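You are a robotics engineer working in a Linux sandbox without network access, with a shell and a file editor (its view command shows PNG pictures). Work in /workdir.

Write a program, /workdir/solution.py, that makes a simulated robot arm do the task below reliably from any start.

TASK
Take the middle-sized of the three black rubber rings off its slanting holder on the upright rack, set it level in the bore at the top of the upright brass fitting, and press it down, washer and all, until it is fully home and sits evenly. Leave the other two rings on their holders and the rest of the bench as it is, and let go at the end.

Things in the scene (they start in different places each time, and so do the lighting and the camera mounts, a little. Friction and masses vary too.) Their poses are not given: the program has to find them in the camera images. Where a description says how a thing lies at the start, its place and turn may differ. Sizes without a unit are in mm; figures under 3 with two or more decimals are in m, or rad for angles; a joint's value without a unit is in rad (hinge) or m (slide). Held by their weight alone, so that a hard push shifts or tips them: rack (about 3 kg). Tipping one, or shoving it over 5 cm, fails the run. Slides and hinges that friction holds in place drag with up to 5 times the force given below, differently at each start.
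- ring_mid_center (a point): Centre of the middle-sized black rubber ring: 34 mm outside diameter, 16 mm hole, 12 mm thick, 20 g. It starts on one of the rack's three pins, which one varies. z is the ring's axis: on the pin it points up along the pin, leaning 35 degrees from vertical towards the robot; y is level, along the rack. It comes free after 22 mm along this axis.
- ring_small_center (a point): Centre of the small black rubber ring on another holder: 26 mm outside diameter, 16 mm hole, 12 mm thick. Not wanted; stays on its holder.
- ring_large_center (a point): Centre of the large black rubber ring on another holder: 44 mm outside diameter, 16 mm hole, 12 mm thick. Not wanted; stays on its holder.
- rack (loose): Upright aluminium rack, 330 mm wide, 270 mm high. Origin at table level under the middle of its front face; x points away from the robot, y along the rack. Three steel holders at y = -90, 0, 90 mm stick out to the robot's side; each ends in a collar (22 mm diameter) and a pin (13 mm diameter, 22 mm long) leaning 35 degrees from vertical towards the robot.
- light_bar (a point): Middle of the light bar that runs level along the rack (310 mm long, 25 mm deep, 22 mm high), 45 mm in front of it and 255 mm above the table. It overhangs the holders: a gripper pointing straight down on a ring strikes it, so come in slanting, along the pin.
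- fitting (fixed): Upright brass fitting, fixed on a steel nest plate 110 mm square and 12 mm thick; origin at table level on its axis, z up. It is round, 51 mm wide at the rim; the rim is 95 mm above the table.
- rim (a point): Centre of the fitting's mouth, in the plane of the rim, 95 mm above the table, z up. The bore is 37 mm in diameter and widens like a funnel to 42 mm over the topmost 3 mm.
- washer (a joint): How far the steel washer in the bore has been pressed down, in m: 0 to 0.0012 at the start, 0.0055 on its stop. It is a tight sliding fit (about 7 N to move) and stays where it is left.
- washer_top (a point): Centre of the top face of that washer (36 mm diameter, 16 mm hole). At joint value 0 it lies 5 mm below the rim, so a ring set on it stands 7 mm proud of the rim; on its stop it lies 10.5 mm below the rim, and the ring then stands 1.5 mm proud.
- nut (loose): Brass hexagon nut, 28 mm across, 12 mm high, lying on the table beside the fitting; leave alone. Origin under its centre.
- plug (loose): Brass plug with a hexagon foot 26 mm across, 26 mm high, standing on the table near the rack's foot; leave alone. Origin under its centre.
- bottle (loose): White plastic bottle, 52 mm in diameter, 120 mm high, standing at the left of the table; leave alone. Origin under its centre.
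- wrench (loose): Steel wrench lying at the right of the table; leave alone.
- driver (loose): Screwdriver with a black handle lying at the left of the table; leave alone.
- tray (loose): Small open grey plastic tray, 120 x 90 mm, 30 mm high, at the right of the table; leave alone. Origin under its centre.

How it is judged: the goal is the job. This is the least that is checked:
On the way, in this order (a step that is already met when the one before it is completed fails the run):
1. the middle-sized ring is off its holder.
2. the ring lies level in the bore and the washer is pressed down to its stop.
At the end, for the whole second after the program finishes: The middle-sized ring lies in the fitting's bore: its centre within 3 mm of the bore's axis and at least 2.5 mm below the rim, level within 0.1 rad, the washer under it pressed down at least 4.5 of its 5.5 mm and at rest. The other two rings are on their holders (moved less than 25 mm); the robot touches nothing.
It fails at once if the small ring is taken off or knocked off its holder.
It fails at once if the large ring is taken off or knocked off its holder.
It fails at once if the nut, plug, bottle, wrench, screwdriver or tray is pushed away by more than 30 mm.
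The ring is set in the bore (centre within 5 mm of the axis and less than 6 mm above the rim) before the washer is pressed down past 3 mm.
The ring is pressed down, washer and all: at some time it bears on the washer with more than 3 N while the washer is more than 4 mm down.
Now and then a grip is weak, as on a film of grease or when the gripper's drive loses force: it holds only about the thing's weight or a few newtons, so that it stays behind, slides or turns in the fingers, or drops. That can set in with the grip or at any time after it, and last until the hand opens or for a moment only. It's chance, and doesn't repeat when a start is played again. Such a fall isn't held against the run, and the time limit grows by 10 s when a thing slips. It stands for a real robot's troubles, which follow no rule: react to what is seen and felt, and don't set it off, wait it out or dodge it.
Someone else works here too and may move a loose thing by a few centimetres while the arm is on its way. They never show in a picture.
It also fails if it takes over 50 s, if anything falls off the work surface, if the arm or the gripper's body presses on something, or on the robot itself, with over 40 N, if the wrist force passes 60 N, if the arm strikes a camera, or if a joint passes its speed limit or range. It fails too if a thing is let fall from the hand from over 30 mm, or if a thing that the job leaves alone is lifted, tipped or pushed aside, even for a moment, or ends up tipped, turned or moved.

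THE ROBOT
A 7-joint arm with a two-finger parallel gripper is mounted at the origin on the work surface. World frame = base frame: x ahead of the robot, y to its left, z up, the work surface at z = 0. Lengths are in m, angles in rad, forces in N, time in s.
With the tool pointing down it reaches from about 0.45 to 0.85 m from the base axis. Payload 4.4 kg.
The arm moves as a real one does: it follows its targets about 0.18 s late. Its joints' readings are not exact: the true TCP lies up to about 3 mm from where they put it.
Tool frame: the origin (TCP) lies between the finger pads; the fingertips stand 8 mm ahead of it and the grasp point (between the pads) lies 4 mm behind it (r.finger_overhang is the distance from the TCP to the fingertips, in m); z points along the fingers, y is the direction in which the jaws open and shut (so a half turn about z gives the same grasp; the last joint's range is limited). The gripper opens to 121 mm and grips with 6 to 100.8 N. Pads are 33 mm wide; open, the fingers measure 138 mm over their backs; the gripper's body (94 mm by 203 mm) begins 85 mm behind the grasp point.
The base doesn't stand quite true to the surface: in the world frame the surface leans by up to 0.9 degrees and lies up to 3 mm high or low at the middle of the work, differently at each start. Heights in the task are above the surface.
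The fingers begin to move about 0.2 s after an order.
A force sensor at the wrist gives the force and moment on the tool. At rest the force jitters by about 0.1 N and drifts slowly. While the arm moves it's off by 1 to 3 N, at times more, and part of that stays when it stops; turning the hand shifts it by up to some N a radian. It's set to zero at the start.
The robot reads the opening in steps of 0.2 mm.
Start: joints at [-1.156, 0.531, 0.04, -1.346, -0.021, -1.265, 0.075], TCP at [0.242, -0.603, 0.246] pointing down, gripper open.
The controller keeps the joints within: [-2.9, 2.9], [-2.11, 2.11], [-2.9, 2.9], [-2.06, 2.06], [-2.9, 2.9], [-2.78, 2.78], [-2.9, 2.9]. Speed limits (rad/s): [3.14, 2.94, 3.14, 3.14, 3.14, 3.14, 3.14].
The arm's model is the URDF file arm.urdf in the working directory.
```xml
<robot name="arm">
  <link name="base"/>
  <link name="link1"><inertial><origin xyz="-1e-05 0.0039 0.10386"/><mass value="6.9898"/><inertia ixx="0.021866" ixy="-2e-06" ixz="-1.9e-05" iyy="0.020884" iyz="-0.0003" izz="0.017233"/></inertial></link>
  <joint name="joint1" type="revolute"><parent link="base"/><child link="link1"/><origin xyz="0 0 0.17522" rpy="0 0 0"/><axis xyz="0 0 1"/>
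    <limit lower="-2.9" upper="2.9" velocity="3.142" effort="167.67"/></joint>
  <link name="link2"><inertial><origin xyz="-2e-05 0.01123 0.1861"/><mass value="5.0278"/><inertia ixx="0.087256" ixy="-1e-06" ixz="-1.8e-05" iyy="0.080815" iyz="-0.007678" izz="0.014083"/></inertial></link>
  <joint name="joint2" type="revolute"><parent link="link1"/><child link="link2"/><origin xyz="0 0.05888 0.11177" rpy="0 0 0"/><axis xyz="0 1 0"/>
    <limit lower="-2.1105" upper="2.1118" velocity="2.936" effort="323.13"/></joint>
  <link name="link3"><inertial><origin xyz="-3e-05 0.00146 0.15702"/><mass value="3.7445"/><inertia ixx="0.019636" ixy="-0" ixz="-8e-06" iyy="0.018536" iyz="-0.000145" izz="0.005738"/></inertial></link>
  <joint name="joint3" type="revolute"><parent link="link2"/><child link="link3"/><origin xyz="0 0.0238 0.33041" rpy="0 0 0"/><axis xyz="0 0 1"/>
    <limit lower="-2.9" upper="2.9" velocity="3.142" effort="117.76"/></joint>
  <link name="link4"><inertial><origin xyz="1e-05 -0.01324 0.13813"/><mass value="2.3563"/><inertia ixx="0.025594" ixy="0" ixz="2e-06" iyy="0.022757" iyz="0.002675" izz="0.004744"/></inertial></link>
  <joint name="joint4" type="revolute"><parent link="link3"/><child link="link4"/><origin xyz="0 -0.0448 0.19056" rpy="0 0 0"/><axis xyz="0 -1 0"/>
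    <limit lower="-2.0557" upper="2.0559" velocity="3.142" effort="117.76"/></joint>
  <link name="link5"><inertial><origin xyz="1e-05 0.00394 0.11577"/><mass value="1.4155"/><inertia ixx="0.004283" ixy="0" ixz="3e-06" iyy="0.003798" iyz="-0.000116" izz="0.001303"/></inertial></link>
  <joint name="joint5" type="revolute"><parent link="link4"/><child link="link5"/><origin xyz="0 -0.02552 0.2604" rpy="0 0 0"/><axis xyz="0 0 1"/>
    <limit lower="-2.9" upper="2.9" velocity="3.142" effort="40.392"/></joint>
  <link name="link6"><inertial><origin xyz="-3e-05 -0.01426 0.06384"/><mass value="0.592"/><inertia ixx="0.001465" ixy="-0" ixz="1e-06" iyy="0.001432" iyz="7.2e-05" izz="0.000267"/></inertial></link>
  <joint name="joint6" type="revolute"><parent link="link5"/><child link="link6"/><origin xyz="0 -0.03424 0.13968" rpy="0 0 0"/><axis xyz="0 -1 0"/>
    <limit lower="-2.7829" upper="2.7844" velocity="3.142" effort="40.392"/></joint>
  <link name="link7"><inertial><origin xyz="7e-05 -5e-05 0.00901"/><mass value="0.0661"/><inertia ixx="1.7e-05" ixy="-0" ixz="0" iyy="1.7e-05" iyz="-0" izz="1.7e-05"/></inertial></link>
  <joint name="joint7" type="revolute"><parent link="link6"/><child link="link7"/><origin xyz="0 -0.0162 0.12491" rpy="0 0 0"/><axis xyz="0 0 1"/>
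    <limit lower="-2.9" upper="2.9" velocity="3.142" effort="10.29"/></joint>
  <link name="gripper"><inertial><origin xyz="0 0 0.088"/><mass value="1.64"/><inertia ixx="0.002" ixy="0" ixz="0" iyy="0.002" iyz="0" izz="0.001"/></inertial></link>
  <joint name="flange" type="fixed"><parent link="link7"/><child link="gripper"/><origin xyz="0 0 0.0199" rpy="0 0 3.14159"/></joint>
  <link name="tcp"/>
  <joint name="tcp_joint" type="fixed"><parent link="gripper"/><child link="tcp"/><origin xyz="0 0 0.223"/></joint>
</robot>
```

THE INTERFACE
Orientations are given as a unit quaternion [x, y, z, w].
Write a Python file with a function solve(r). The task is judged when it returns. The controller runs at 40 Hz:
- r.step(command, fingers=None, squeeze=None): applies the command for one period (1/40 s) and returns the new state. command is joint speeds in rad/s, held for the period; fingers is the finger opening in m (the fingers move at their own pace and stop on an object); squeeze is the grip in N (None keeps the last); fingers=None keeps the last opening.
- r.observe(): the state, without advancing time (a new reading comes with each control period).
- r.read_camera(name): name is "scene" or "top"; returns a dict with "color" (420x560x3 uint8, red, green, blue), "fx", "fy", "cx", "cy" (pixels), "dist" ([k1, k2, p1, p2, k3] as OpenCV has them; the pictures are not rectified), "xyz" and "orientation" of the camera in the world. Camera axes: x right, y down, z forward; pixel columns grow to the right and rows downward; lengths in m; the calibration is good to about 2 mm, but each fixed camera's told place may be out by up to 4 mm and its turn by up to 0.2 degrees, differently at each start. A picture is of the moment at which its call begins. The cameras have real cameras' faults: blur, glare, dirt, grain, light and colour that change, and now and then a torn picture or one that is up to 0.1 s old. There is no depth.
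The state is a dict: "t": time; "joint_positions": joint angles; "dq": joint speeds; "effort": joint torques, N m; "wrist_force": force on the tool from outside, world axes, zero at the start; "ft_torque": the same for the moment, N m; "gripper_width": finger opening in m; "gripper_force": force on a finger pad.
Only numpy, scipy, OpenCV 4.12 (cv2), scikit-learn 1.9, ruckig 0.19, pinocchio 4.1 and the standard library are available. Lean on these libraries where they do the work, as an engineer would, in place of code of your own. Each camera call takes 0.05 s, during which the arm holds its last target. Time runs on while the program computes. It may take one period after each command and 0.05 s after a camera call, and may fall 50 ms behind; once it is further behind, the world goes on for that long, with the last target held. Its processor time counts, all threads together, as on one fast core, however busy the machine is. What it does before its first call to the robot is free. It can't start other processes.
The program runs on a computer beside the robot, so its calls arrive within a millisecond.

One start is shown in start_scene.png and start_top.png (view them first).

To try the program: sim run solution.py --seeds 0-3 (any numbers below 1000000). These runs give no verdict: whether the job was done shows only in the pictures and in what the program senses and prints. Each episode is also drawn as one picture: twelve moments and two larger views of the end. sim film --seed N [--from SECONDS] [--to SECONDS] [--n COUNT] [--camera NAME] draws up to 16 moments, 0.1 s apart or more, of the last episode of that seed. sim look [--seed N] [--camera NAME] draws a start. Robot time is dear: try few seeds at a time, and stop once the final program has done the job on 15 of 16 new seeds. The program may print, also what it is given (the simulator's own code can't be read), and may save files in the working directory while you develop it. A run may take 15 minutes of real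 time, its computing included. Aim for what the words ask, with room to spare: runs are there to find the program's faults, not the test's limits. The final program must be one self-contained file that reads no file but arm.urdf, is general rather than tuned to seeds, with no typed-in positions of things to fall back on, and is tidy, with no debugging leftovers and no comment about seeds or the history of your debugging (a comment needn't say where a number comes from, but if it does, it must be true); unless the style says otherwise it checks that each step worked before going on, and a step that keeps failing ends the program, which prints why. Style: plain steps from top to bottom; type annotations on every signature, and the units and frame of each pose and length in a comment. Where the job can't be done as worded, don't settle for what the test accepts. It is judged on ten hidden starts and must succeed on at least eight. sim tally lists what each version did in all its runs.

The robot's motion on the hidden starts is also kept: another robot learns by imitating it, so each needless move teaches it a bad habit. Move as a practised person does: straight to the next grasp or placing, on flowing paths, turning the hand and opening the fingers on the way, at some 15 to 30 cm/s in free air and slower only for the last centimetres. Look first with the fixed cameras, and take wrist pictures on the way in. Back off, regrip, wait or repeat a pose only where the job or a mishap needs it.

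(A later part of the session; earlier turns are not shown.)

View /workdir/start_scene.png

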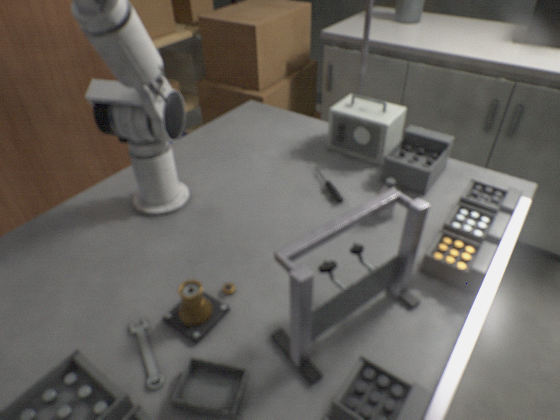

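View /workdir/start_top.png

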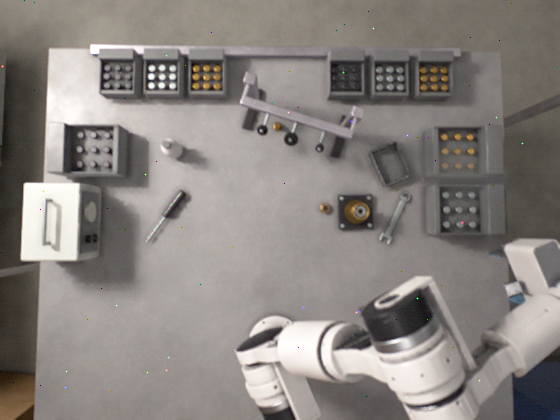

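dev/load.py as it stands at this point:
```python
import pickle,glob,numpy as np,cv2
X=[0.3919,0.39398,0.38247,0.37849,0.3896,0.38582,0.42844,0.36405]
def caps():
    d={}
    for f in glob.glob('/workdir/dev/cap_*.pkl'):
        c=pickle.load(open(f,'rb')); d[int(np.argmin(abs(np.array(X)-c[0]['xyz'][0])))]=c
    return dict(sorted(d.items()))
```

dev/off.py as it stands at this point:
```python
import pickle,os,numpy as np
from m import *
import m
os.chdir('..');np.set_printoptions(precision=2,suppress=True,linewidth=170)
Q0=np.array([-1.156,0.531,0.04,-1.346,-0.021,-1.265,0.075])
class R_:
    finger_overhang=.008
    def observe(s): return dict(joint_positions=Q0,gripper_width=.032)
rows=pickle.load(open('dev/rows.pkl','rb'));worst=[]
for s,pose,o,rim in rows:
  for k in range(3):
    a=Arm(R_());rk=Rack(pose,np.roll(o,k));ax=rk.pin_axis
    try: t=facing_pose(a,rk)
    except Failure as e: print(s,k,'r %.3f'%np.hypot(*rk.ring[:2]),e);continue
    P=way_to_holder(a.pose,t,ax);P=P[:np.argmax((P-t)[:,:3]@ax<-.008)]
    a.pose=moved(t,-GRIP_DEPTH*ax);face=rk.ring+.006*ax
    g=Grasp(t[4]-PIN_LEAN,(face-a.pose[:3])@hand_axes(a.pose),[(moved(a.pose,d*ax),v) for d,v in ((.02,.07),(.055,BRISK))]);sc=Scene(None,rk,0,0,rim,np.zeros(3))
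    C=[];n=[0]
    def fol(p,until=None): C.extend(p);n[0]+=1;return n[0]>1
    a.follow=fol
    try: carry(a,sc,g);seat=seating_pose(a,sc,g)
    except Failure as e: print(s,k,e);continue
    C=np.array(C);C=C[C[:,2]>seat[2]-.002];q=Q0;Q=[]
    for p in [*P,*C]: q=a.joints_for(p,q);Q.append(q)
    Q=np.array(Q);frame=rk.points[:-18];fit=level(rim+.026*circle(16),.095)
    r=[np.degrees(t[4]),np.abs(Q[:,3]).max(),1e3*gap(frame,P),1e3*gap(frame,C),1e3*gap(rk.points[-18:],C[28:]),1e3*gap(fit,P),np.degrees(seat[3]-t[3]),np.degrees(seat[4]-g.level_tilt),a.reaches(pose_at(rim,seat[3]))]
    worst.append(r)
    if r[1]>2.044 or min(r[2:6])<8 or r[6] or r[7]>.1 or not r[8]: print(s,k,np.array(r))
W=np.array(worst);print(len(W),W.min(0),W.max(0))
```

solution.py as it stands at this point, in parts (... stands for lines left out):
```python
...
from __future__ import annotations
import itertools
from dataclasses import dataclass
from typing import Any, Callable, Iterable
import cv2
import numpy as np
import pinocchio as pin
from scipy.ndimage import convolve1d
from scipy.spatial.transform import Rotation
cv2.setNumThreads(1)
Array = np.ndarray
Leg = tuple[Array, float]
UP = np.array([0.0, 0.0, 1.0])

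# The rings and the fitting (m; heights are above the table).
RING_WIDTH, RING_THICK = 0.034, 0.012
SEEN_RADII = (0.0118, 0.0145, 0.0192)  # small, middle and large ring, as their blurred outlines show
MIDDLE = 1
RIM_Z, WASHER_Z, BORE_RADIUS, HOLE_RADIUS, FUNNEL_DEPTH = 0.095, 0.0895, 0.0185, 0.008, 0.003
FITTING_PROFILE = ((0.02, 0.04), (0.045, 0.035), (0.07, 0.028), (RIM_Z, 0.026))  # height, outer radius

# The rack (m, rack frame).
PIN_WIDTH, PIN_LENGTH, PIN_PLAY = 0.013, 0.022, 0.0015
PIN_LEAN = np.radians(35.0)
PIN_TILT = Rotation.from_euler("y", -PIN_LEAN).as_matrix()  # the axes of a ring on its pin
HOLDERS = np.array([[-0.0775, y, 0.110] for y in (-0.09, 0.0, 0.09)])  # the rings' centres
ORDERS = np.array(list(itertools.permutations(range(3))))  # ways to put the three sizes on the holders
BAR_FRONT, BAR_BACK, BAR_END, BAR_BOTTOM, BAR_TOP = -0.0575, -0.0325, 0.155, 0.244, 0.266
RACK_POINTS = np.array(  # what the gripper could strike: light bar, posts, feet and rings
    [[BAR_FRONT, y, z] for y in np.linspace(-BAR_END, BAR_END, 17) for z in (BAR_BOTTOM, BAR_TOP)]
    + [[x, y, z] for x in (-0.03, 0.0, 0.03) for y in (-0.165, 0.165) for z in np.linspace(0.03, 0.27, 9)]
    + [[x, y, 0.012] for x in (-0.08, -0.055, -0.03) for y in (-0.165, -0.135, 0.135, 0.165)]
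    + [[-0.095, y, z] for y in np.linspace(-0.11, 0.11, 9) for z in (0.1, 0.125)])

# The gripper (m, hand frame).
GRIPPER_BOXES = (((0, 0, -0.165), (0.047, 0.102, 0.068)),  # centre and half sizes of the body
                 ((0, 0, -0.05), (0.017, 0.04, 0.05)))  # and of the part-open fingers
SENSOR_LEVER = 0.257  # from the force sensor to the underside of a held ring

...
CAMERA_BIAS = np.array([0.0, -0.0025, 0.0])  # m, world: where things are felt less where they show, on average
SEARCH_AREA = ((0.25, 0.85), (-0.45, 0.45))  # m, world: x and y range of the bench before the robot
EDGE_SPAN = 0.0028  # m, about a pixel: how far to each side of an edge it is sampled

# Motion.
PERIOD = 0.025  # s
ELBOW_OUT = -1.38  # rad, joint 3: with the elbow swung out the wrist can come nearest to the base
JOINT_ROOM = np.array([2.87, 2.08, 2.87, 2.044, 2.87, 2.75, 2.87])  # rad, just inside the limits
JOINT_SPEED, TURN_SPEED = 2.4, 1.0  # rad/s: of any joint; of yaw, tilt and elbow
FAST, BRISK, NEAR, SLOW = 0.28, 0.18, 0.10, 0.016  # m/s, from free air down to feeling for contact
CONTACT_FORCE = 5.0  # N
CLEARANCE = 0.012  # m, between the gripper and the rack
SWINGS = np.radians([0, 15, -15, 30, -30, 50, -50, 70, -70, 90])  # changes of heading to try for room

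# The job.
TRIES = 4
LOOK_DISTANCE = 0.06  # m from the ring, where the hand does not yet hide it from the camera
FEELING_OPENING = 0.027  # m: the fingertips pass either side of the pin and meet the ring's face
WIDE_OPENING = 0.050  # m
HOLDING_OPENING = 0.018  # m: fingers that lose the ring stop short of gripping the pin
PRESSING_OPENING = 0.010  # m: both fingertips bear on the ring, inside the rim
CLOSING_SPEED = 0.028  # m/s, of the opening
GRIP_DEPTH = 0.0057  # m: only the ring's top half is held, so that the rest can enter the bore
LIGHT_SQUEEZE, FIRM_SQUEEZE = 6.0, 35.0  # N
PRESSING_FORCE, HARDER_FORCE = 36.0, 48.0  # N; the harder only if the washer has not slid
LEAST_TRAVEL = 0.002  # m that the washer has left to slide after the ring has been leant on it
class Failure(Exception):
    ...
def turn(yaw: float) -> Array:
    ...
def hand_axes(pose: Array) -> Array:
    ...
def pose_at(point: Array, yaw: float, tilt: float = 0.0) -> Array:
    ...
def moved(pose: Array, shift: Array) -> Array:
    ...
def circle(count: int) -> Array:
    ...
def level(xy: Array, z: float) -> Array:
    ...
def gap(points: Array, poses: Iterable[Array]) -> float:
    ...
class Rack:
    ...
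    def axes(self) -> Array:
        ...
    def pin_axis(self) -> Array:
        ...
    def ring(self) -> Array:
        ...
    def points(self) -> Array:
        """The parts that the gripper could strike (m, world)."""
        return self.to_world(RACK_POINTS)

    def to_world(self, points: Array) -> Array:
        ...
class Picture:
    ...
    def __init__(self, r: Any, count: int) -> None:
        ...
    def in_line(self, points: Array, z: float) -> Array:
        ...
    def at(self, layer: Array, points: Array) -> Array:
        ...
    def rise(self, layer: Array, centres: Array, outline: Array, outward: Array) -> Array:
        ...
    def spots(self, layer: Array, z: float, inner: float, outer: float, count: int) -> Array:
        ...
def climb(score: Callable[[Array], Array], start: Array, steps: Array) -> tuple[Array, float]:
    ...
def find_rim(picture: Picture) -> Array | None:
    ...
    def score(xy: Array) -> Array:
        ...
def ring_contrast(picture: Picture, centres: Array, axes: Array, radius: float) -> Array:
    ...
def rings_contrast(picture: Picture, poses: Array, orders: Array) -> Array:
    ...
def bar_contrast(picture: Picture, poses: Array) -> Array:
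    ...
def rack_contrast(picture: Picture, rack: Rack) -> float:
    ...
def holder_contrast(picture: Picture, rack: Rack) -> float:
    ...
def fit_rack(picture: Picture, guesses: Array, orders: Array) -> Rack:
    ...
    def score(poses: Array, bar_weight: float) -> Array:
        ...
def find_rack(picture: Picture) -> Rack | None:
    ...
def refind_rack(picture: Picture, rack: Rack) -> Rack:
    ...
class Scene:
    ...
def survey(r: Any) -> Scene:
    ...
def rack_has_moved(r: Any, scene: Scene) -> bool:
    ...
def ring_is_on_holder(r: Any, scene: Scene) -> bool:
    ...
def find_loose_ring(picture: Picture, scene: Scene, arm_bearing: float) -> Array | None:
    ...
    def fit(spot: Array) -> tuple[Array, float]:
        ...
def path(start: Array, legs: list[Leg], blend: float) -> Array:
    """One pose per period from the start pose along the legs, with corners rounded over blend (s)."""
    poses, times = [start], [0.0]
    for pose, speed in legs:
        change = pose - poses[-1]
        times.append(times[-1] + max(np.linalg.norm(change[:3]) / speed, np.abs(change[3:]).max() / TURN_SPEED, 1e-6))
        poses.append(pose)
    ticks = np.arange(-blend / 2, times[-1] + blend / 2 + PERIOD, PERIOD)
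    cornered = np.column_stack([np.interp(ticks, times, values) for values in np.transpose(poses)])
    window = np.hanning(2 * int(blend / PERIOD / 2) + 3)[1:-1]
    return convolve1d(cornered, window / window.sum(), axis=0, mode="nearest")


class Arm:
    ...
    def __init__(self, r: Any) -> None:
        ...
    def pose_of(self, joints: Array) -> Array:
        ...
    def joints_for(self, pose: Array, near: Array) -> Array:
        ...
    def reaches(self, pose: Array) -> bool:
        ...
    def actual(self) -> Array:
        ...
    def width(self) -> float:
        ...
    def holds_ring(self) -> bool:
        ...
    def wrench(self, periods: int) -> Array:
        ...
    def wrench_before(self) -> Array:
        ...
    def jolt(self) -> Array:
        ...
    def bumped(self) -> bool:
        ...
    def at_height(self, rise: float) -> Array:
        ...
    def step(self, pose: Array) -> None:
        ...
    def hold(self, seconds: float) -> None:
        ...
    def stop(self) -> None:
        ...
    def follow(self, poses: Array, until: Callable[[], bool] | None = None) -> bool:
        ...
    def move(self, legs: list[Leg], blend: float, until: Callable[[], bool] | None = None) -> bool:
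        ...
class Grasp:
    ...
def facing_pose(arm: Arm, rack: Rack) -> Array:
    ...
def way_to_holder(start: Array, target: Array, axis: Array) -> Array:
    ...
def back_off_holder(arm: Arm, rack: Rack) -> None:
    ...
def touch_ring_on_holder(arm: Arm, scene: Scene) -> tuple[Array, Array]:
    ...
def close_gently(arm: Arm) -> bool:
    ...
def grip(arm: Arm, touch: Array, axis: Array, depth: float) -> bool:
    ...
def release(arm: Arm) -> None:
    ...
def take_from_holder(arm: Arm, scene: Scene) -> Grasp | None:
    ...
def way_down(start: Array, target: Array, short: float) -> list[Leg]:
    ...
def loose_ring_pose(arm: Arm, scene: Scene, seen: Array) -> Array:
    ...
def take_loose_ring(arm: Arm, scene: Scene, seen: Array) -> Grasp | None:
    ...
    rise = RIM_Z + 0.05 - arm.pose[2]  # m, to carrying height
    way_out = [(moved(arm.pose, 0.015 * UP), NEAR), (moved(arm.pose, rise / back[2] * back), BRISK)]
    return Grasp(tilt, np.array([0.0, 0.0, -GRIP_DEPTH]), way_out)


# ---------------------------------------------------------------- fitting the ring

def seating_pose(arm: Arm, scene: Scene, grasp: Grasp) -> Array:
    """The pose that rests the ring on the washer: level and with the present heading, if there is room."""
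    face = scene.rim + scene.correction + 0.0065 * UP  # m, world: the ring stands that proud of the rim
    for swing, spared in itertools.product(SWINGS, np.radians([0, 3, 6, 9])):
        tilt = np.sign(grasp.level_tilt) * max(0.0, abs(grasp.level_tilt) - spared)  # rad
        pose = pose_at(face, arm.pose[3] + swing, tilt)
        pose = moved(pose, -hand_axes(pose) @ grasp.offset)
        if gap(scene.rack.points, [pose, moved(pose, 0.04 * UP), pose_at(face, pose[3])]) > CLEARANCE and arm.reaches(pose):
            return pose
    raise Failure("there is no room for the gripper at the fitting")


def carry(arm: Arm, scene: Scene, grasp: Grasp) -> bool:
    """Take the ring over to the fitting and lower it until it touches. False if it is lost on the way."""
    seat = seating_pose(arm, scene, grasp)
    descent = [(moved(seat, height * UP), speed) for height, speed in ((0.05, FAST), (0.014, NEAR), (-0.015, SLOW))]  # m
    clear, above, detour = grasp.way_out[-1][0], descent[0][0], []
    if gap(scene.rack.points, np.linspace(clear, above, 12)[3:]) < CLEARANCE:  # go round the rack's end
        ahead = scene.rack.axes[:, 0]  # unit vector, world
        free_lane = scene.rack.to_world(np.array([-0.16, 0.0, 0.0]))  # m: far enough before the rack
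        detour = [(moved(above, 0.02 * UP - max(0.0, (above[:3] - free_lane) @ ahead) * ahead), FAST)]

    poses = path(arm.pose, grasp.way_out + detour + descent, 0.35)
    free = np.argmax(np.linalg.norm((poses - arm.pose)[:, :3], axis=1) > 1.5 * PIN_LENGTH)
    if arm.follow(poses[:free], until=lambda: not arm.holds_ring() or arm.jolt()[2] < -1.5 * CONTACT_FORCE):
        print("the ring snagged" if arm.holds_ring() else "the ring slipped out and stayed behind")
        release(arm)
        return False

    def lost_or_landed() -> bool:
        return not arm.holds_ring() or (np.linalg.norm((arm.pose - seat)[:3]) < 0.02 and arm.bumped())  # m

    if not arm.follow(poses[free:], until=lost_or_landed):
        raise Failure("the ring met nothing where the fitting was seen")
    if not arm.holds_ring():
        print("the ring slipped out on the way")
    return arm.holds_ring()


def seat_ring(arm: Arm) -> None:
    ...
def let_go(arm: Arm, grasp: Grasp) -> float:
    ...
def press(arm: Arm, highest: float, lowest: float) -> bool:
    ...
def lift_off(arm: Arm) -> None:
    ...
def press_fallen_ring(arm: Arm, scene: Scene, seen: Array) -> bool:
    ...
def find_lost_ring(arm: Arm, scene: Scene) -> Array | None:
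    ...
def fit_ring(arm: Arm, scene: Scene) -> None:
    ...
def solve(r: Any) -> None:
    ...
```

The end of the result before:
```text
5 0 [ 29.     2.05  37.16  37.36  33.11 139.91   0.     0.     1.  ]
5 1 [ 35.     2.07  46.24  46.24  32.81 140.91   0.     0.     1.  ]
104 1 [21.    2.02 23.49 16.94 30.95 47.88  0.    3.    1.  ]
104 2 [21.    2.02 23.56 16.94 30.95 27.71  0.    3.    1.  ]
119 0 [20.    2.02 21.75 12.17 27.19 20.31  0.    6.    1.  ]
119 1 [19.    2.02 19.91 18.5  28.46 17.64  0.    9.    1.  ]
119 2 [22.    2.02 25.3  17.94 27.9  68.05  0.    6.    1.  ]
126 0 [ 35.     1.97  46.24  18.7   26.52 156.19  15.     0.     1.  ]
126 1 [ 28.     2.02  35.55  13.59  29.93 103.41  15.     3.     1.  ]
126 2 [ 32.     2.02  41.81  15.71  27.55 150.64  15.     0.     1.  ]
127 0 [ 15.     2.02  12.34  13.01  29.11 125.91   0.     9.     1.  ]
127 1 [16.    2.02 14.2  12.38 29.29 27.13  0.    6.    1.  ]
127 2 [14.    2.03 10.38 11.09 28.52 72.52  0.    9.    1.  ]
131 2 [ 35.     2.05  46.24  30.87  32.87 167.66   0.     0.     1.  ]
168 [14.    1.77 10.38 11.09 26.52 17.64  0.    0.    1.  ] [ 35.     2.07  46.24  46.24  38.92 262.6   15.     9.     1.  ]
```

```bash
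cd /workdir; sim run solution.py --seeds 1000-1007
```

```text
seed 1000: ran (15.0 s)
  peaks (forces smoothed over 0.04 s; joint_speed as a share of its limit): {'wrist_N': 34.7, 'joint_speed': 0.36}
  printed:
    pressed the ring 5.3 mm down to a stop, with 33 N
    done: the ring is home
seed 1001: ran (14.62 s)
  peaks (forces smoothed over 0.04 s; joint_speed as a share of its limit): {'wrist_N': 37.19, 'joint_speed': 0.32}
  printed:
    pressed the ring 5.4 mm down to a stop, with 35 N
    done: the ring is home
seed 1002: ran (21.15 s)
  peaks (forces smoothed over 0.04 s; joint_speed as a share of its limit): {'wrist_N': 36.27, 'joint_speed': 0.36}
  printed:
    the ring slipped out and stayed behind
    looking for the ring
    pressed the ring 4.9 mm down to a stop, with 34 N
    done: the ring is home
seed 1003: ran (13.4 s)
  peaks (forces smoothed over 0.04 s; joint_speed as a share of its limit): {'wrist_N': 37.13, 'joint_speed': 0.42}
  printed:
    pressed the ring 4.5 mm down to a stop, with 36 N
    done: the ring is home
seed 1004: ran (16.32 s)
  peaks (forces smoothed over 0.04 s; joint_speed as a share of its limit): {'wrist_N': 34.98, 'joint_speed': 0.76}
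  printed:
    pressed the ring 5.2 mm down to a stop, with 33 N
    done: the ring is home
seed 1005: ran (14.72 s)
  peaks (forces smoothed over 0.04 s; joint_speed as a share of its limit): {'wrist_N': 38.23, 'joint_speed': 0.4}
  printed:
    pressed the ring 4.7 mm down to a stop, with 37 N
    done: the ring is home
seed 1006: ran (14.55 s)
  peaks (forces smoothed over 0.04 s; joint_speed as a share of its limit): {'wrist_N': 35.32, 'joint_speed': 0.36}
  printed:
    pressed the ring 5.0 mm down to a stop, with 33 N
    done: the ring is home
seed 1007: ran (7.92 s)
  peaks (forces smoothed over 0.04 s; joint_speed as a share of its limit): {'wrist_N': 7.65, 'joint_speed': 0.36}
  printed:
    stopped: there is no room for the gripper at the fitting
seed 1000 drawn, picture: /workdir/pics/film_40_1000.png
seed 1001 drawn, picture: /workdir/pics/film_40_1001.png
seed 1002 drawn, picture: /workdir/pics/film_40_1002.png
seed 1003 drawn, picture: /workdir/pics/film_40_1003.png
seed 1004 drawn, picture: /workdir/pics/film_40_1004.png
seed 1005 drawn, picture: /workdir/pics/film_40_1005.png
seed 1006 drawn, picture: /workdir/pics/film_40_1006.png
seed 1007 drawn, picture: /workdir/pics/film_40_1007.png
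8 run
```

View /workdir/pics/film_40_1007.png

View /workdir/pics/film_40_1004.png

```bash
cd /workdir; for s in 1007 1004; do f=$(sim look --seed $s --camera top | sed 's/picture: //'); mv $f dev/looks/x$s.png; done; cd dev; python - <<'E'
from load import *
from m import *
c=caps()[0][0]
class R_:
    def __init__(s,f): s.f=f
    def read_camera(s,n): return s.f
for s in (1007,1004):
    p=Picture(R_(dict(c,xyz=np.array([.39,.005,1.40]),color=cv2.imread(f'looks/x{s}.png')[...,::-1].copy())),1);rk=find_rack(p);rim=find_rim(p)
    print(rk,rk.ring,rim,(rim-rk.to_world(np.zeros(3)))@rk.axes)
E
```

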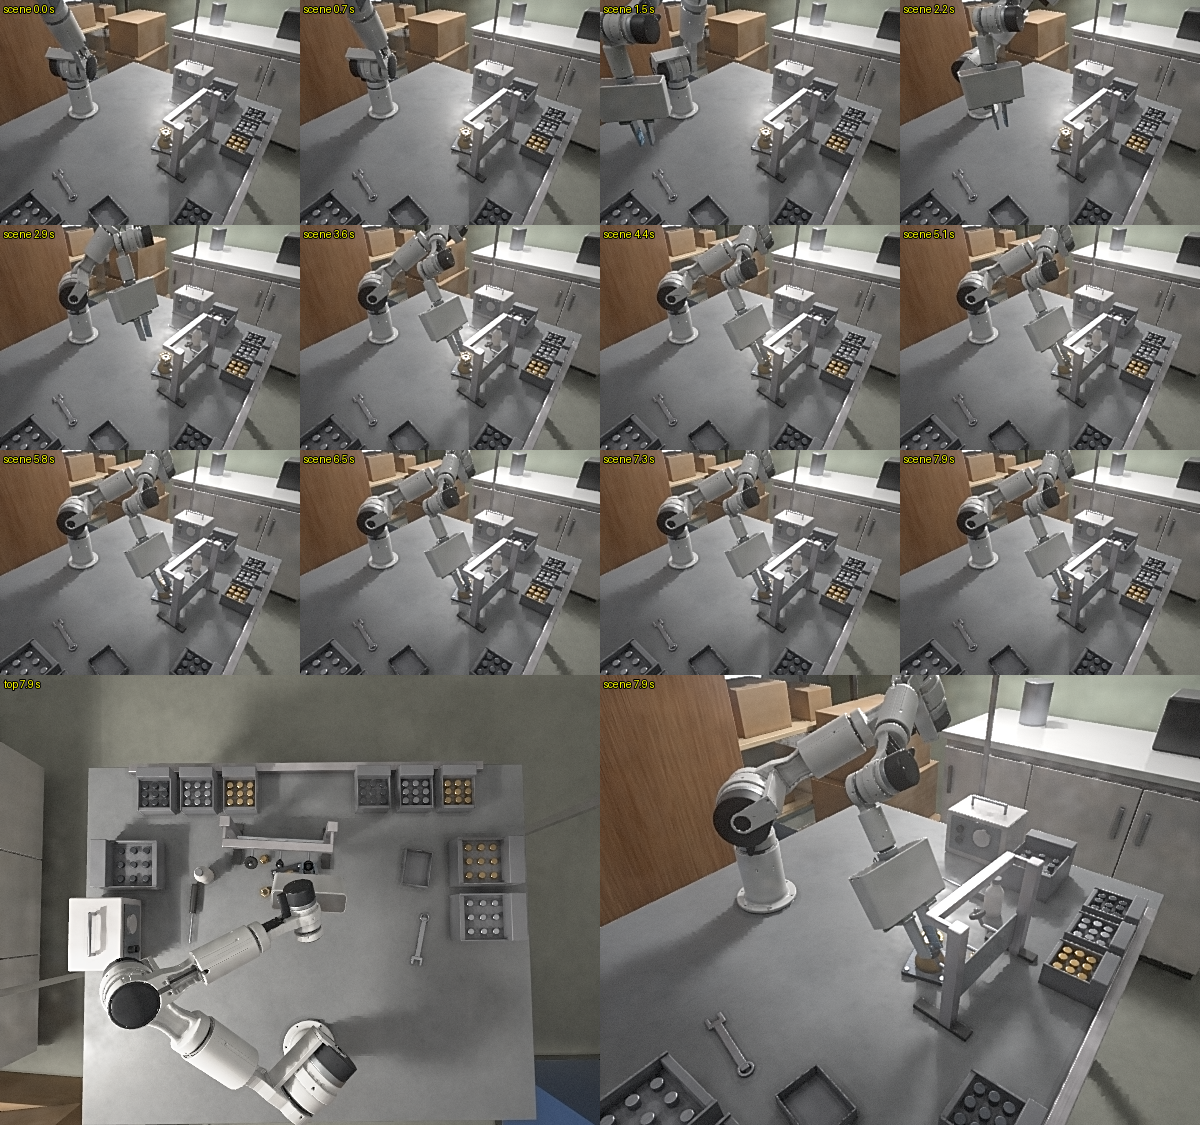

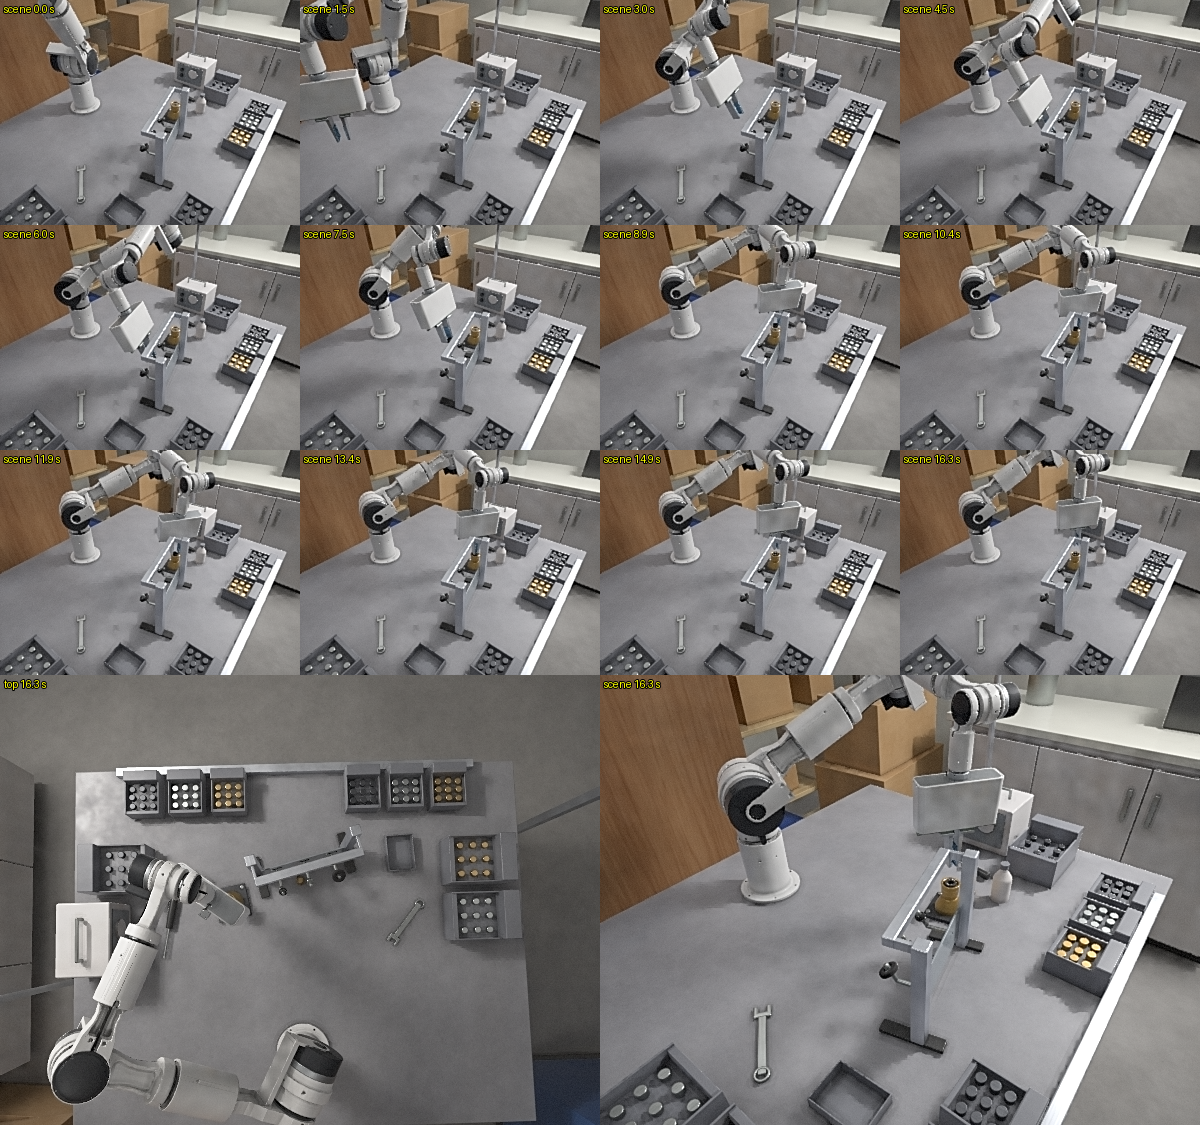

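```text
Rack(pose=array([ 0.68193183,  0.06797011, -0.06118659]), order=array([1, 0, 2])) [ 0.5990735  -0.01712246  0.11      ] [0.55912 0.04088 0.095  ] [-0.1209255  -0.03454917  0.095     ]
Rack(pose=array([ 0.61769042, -0.00474455,  0.26353268]), order=array([2, 1, 0])) [ 0.54286605 -0.02493275  0.11      ] [0.49224 0.2375  0.095  ] [-0.05801636  0.26656019  0.095     ]
```

```bash
cd /workdir; python - <<'E'
s=open('solution.py').read()
def rep(a,b):
    global s
    assert s.count(a)==1,(s.count(a),a); s=s.replace(a,b)
rep("SEEN_RADII = (0.0118, 0.0145, 0.0192)  # small, middle and large ring, as their blurred outlines show","SEEN_RADII = (0.0118, 0.0145, 0.0192)  # small, middle and large ring, as their blurred outlines show\nLEFT_RADII = (0.013, 0.011, 0.022)  # what stays on their holders: small ring, bare collar, large ring")
rep("RACK_POINTS = np.array(  # what the gripper could strike: light bar, posts, feet and rings","FRAME_POINTS = np.array(  # on the light bar, the posts and the feet")
rep('''(-0.165, -0.135, 0.135, 0.165)]
    + [[-0.095, y, z] for y in np.linspace(-0.11, 0.11, 9) for z in (0.1, 0.125)])''','''(-0.165, -0.135, 0.135, 0.165)])''')
rep('''        """The parts that the gripper could strike (m, world)."""
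        return self.to_world(RACK_POINTS)''','''        """What the gripper could strike once the middle-sized ring is off (m, world)."""
        edges = [holder + (LEFT_RADII[size] * circle(8) + RING_THICK / 2 * UP) @ PIN_TILT.T  # m, rack frame
                 for holder, size in zip(HOLDERS, self.order)]
        return self.to_world(np.vstack([FRAME_POINTS, *edges]))''')
rep("CLEARANCE = 0.012  # m, between the gripper and the rack","CLEARANCE, LEAST_CLEARANCE = 0.012, 0.003  # m between the gripper and the rack: as wanted, and at a pinch")
a=s.index("def seating_pose");b=s.index("def carry")
s=s[:a]+'''def seating_pose(arm: Arm, scene: Scene, grasp: Grasp) -> Array:
    """The pose that rests the ring on the washer.

    The ring is level and the hand keeps its heading, unless it must give some of that up to clear the rack.
    """
    face = scene.rim + scene.correction + 0.0065 * UP  # m, world: the ring stands that proud of the rim
    obstacles = scene.rack.points + scene.correction  # m, world
    choices = []
    for swing, spared in itertools.product(SWINGS, np.radians([0, 3, 6, 9, 12])):
        tilt = np.sign(grasp.level_tilt) * max(0.0, abs(grasp.level_tilt) - spared)  # rad
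        pose = pose_at(face, arm.pose[3] + swing, tilt)
        pose = moved(pose, -hand_axes(pose) @ grasp.offset)
        room = gap(obstacles, [pose, moved(pose, 0.04 * UP), pose_at(face, pose[3])])  # m
        if room > LEAST_CLEARANCE:
            choices.append((abs(swing) + 5 * spared + 150 * max(0.0, CLEARANCE - room), pose))  # drawback, pose
    for _, pose in sorted(choices, key=lambda choice: choice[0]):
        if arm.reaches(pose):
            return pose
    raise Failure("there is no room for the gripper at the fitting")


'''+s[b:]
open('solution.py','w').write(s)
s=open('dev/off.py').read()
s=s.replace("worst=[]","""worst=[]
rows+=[('1007',np.array([0.68193183,0.06797011,-0.06118659]),np.array([1,0,2]),np.array([0.55912,0.04088,0.095])),('1004',np.array([0.61769042,-0.00474455,0.26353268]),np.array([2,1,0]),np.array([0.49224,0.2375,0.095]))]""").replace("[:-18]","[:-24]").replace("[-18:]","[-24:]").replace("a.reaches(pose_at(rim,seat[3]))]","a.reaches(pose_at(rim,seat[3])),np.abs(np.diff(Q[:len(P)],axis=0)).max()*40,np.abs(np.diff(Q[len(P):],axis=0)).max()*40]").replace("or not r[8]","or not r[8] or max(r[9:])>1.9 or s in ('1007','1004')")
open('dev/off.py','w').write(s)
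E
cp solution.py dev/m.py; cd dev; python off.py
```

```text
5 0 [ 29.     2.05  37.16  37.36  47.23 139.91   0.     0.     1.     1.34   1.02]
5 1 [ 35.     2.07  46.24  46.24  48.75 140.91   0.     0.     1.     1.39   1.02]
6 0 [35.    2.   46.24 46.24 48.98 73.69  0.    0.    1.    1.24  1.93]
104 1 [21.    2.02 23.49 16.94 37.47 47.88  0.    3.    1.    1.19  1.24]
104 2 [21.    2.02 23.56 16.94 44.48 27.71  0.    3.    1.    1.26  1.15]
119 0 [20.    2.02 21.75 12.17 26.83 20.31  0.    6.    1.    1.1   1.11]
119 1 [19.    2.02 19.91 18.5  35.47 17.64  0.    9.    1.    1.2   1.11]
119 2 [22.    2.02 25.3  17.94 30.99 68.05  0.    6.    1.    1.25  1.23]
126 0 [ 35.     1.97  46.24  18.7   36.7  156.19  15.     0.     1.     1.22   0.91]
126 1 [ 28.     2.02  35.55  11.82  47.7  103.41 -15.     0.     1.     1.16   1.21]
126 2 [ 32.     2.02  41.81  15.71  39.98 150.64  15.     0.     1.     1.28   1.05]
127 0 [ 15.     2.02  12.34  13.01  42.7  125.91   0.     9.     1.     1.23   0.98]
127 1 [16.    2.02 14.2  12.38 43.43 27.13  0.    6.    1.    1.    0.82]
127 2 [14.    2.03 10.38 11.09 39.35 72.52  0.    9.    1.    1.15  1.03]
131 2 [ 35.     2.05  46.24  30.87  48.8  167.66   0.     0.     1.     1.23   0.98]
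1007 0 [34.    2.01 44.79 13.72 12.41  9.7   0.    0.    1.    1.29  1.56]
1007 1 [35.    1.99 46.24 16.43 10.24  5.93  0.    0.    1.    1.33  1.37]
1007 2 [35.    1.91 46.24 16.43  4.96 63.29  0.    0.    1.    1.16  1.21]
1004 0 [ 28.     2.02  35.54  19.36  47.49 180.28 -50.     0.     1.     1.14   2.77]
1004 1 [ 23.     2.01  27.06  14.19  46.02 112.59 -50.     3.     1.     1.17   2.57]
1004 2 [ 35.     2.04  46.24  24.55  49.11 256.54 -50.     0.     1.     1.03   2.4 ]
174 [ 14.     1.77  10.38  11.09   4.96   5.93 -50.     0.     1.     1.     0.68] [ 35.     2.07  46.24  46.24  54.91 262.6   15.     9.     1.     1.39   2.77]
```

```bash
cd /workdir; python - <<'E'
s=open('solution.py').read()
def rep(a,b):
    global s
    assert s.count(a)==1,(s.count(a),a); s=s.replace(a,b)
rep("JOINT_SPEED, TURN_SPEED = 2.4, 1.0  # rad/s: of any joint; of yaw, tilt and elbow","JOINT_SPEED = 2.4  # rad/s, of any joint\nTURN_SPEEDS = np.array([0.7, 1.0, 1.0])  # rad/s, of yaw, tilt and elbow")
rep("np.abs(change[3:]).max() / TURN_SPEED, 1e-6","*np.abs(change[3:]) / TURN_SPEEDS, 1e-6")
rep("    if gap(scene.rack.points, np.linspace(clear, above, 12)[3:]) < CLEARANCE:  # go round the rack's end","""    obstacles = scene.rack.points + scene.correction  # m, world
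    room_at_end = gap(obstacles, [above])  # m
    if gap(obstacles, np.linspace(clear, above, 12)[3:]) < min(CLEARANCE, 0.8 * room_at_end):  # go round the rack's end""")
open('solution.py','w').write(s)
E
cp solution.py dev/m.py; (cd dev; python off.py | tail -8); sim run solution.py --seeds 1007
```

```text
131 2 [ 35.     2.05  46.24  30.87  48.8  167.66   0.     0.     1.     1.23   0.98]
1007 0 [34.    2.01 44.79 13.72 12.41  9.7   0.    0.    1.    1.29  1.56]
1007 1 [35.    1.99 46.24 16.43 10.24  5.93  0.    0.    1.    1.33  1.37]
1007 2 [35.    1.91 46.24 16.43  4.96 63.29  0.    0.    1.    1.16  1.21]
1004 0 [ 28.     2.02  35.54  19.36  47.03 180.28 -50.     0.     1.     1.14   2.17]
1004 1 [ 23.     2.01  27.06  14.19  45.47 112.59 -50.     3.     1.     1.17   1.87]
1004 2 [ 35.     2.04  46.24  24.55  49.11 256.61 -50.     0.     1.     1.03   2.4 ]
174 [ 14.     1.77  10.38  11.09   4.96   5.93 -50.     0.     1.     0.99   0.68] [ 35.     2.07  46.24  46.24  54.91 262.64  15.     9.     1.     1.39   2.4 ]
seed 1007: ran (14.75 s)
  peaks (forces smoothed over 0.04 s; joint_speed as a share of its limit): {'wrist_N': 34.75, 'joint_speed': 0.38}
  printed:
    pressed the ring 5.0 mm down to a stop, with 33 N
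    done: the ring is home
seed 1007 drawn, picture: /workdir/pics/film_41_1007.png
1 run
```

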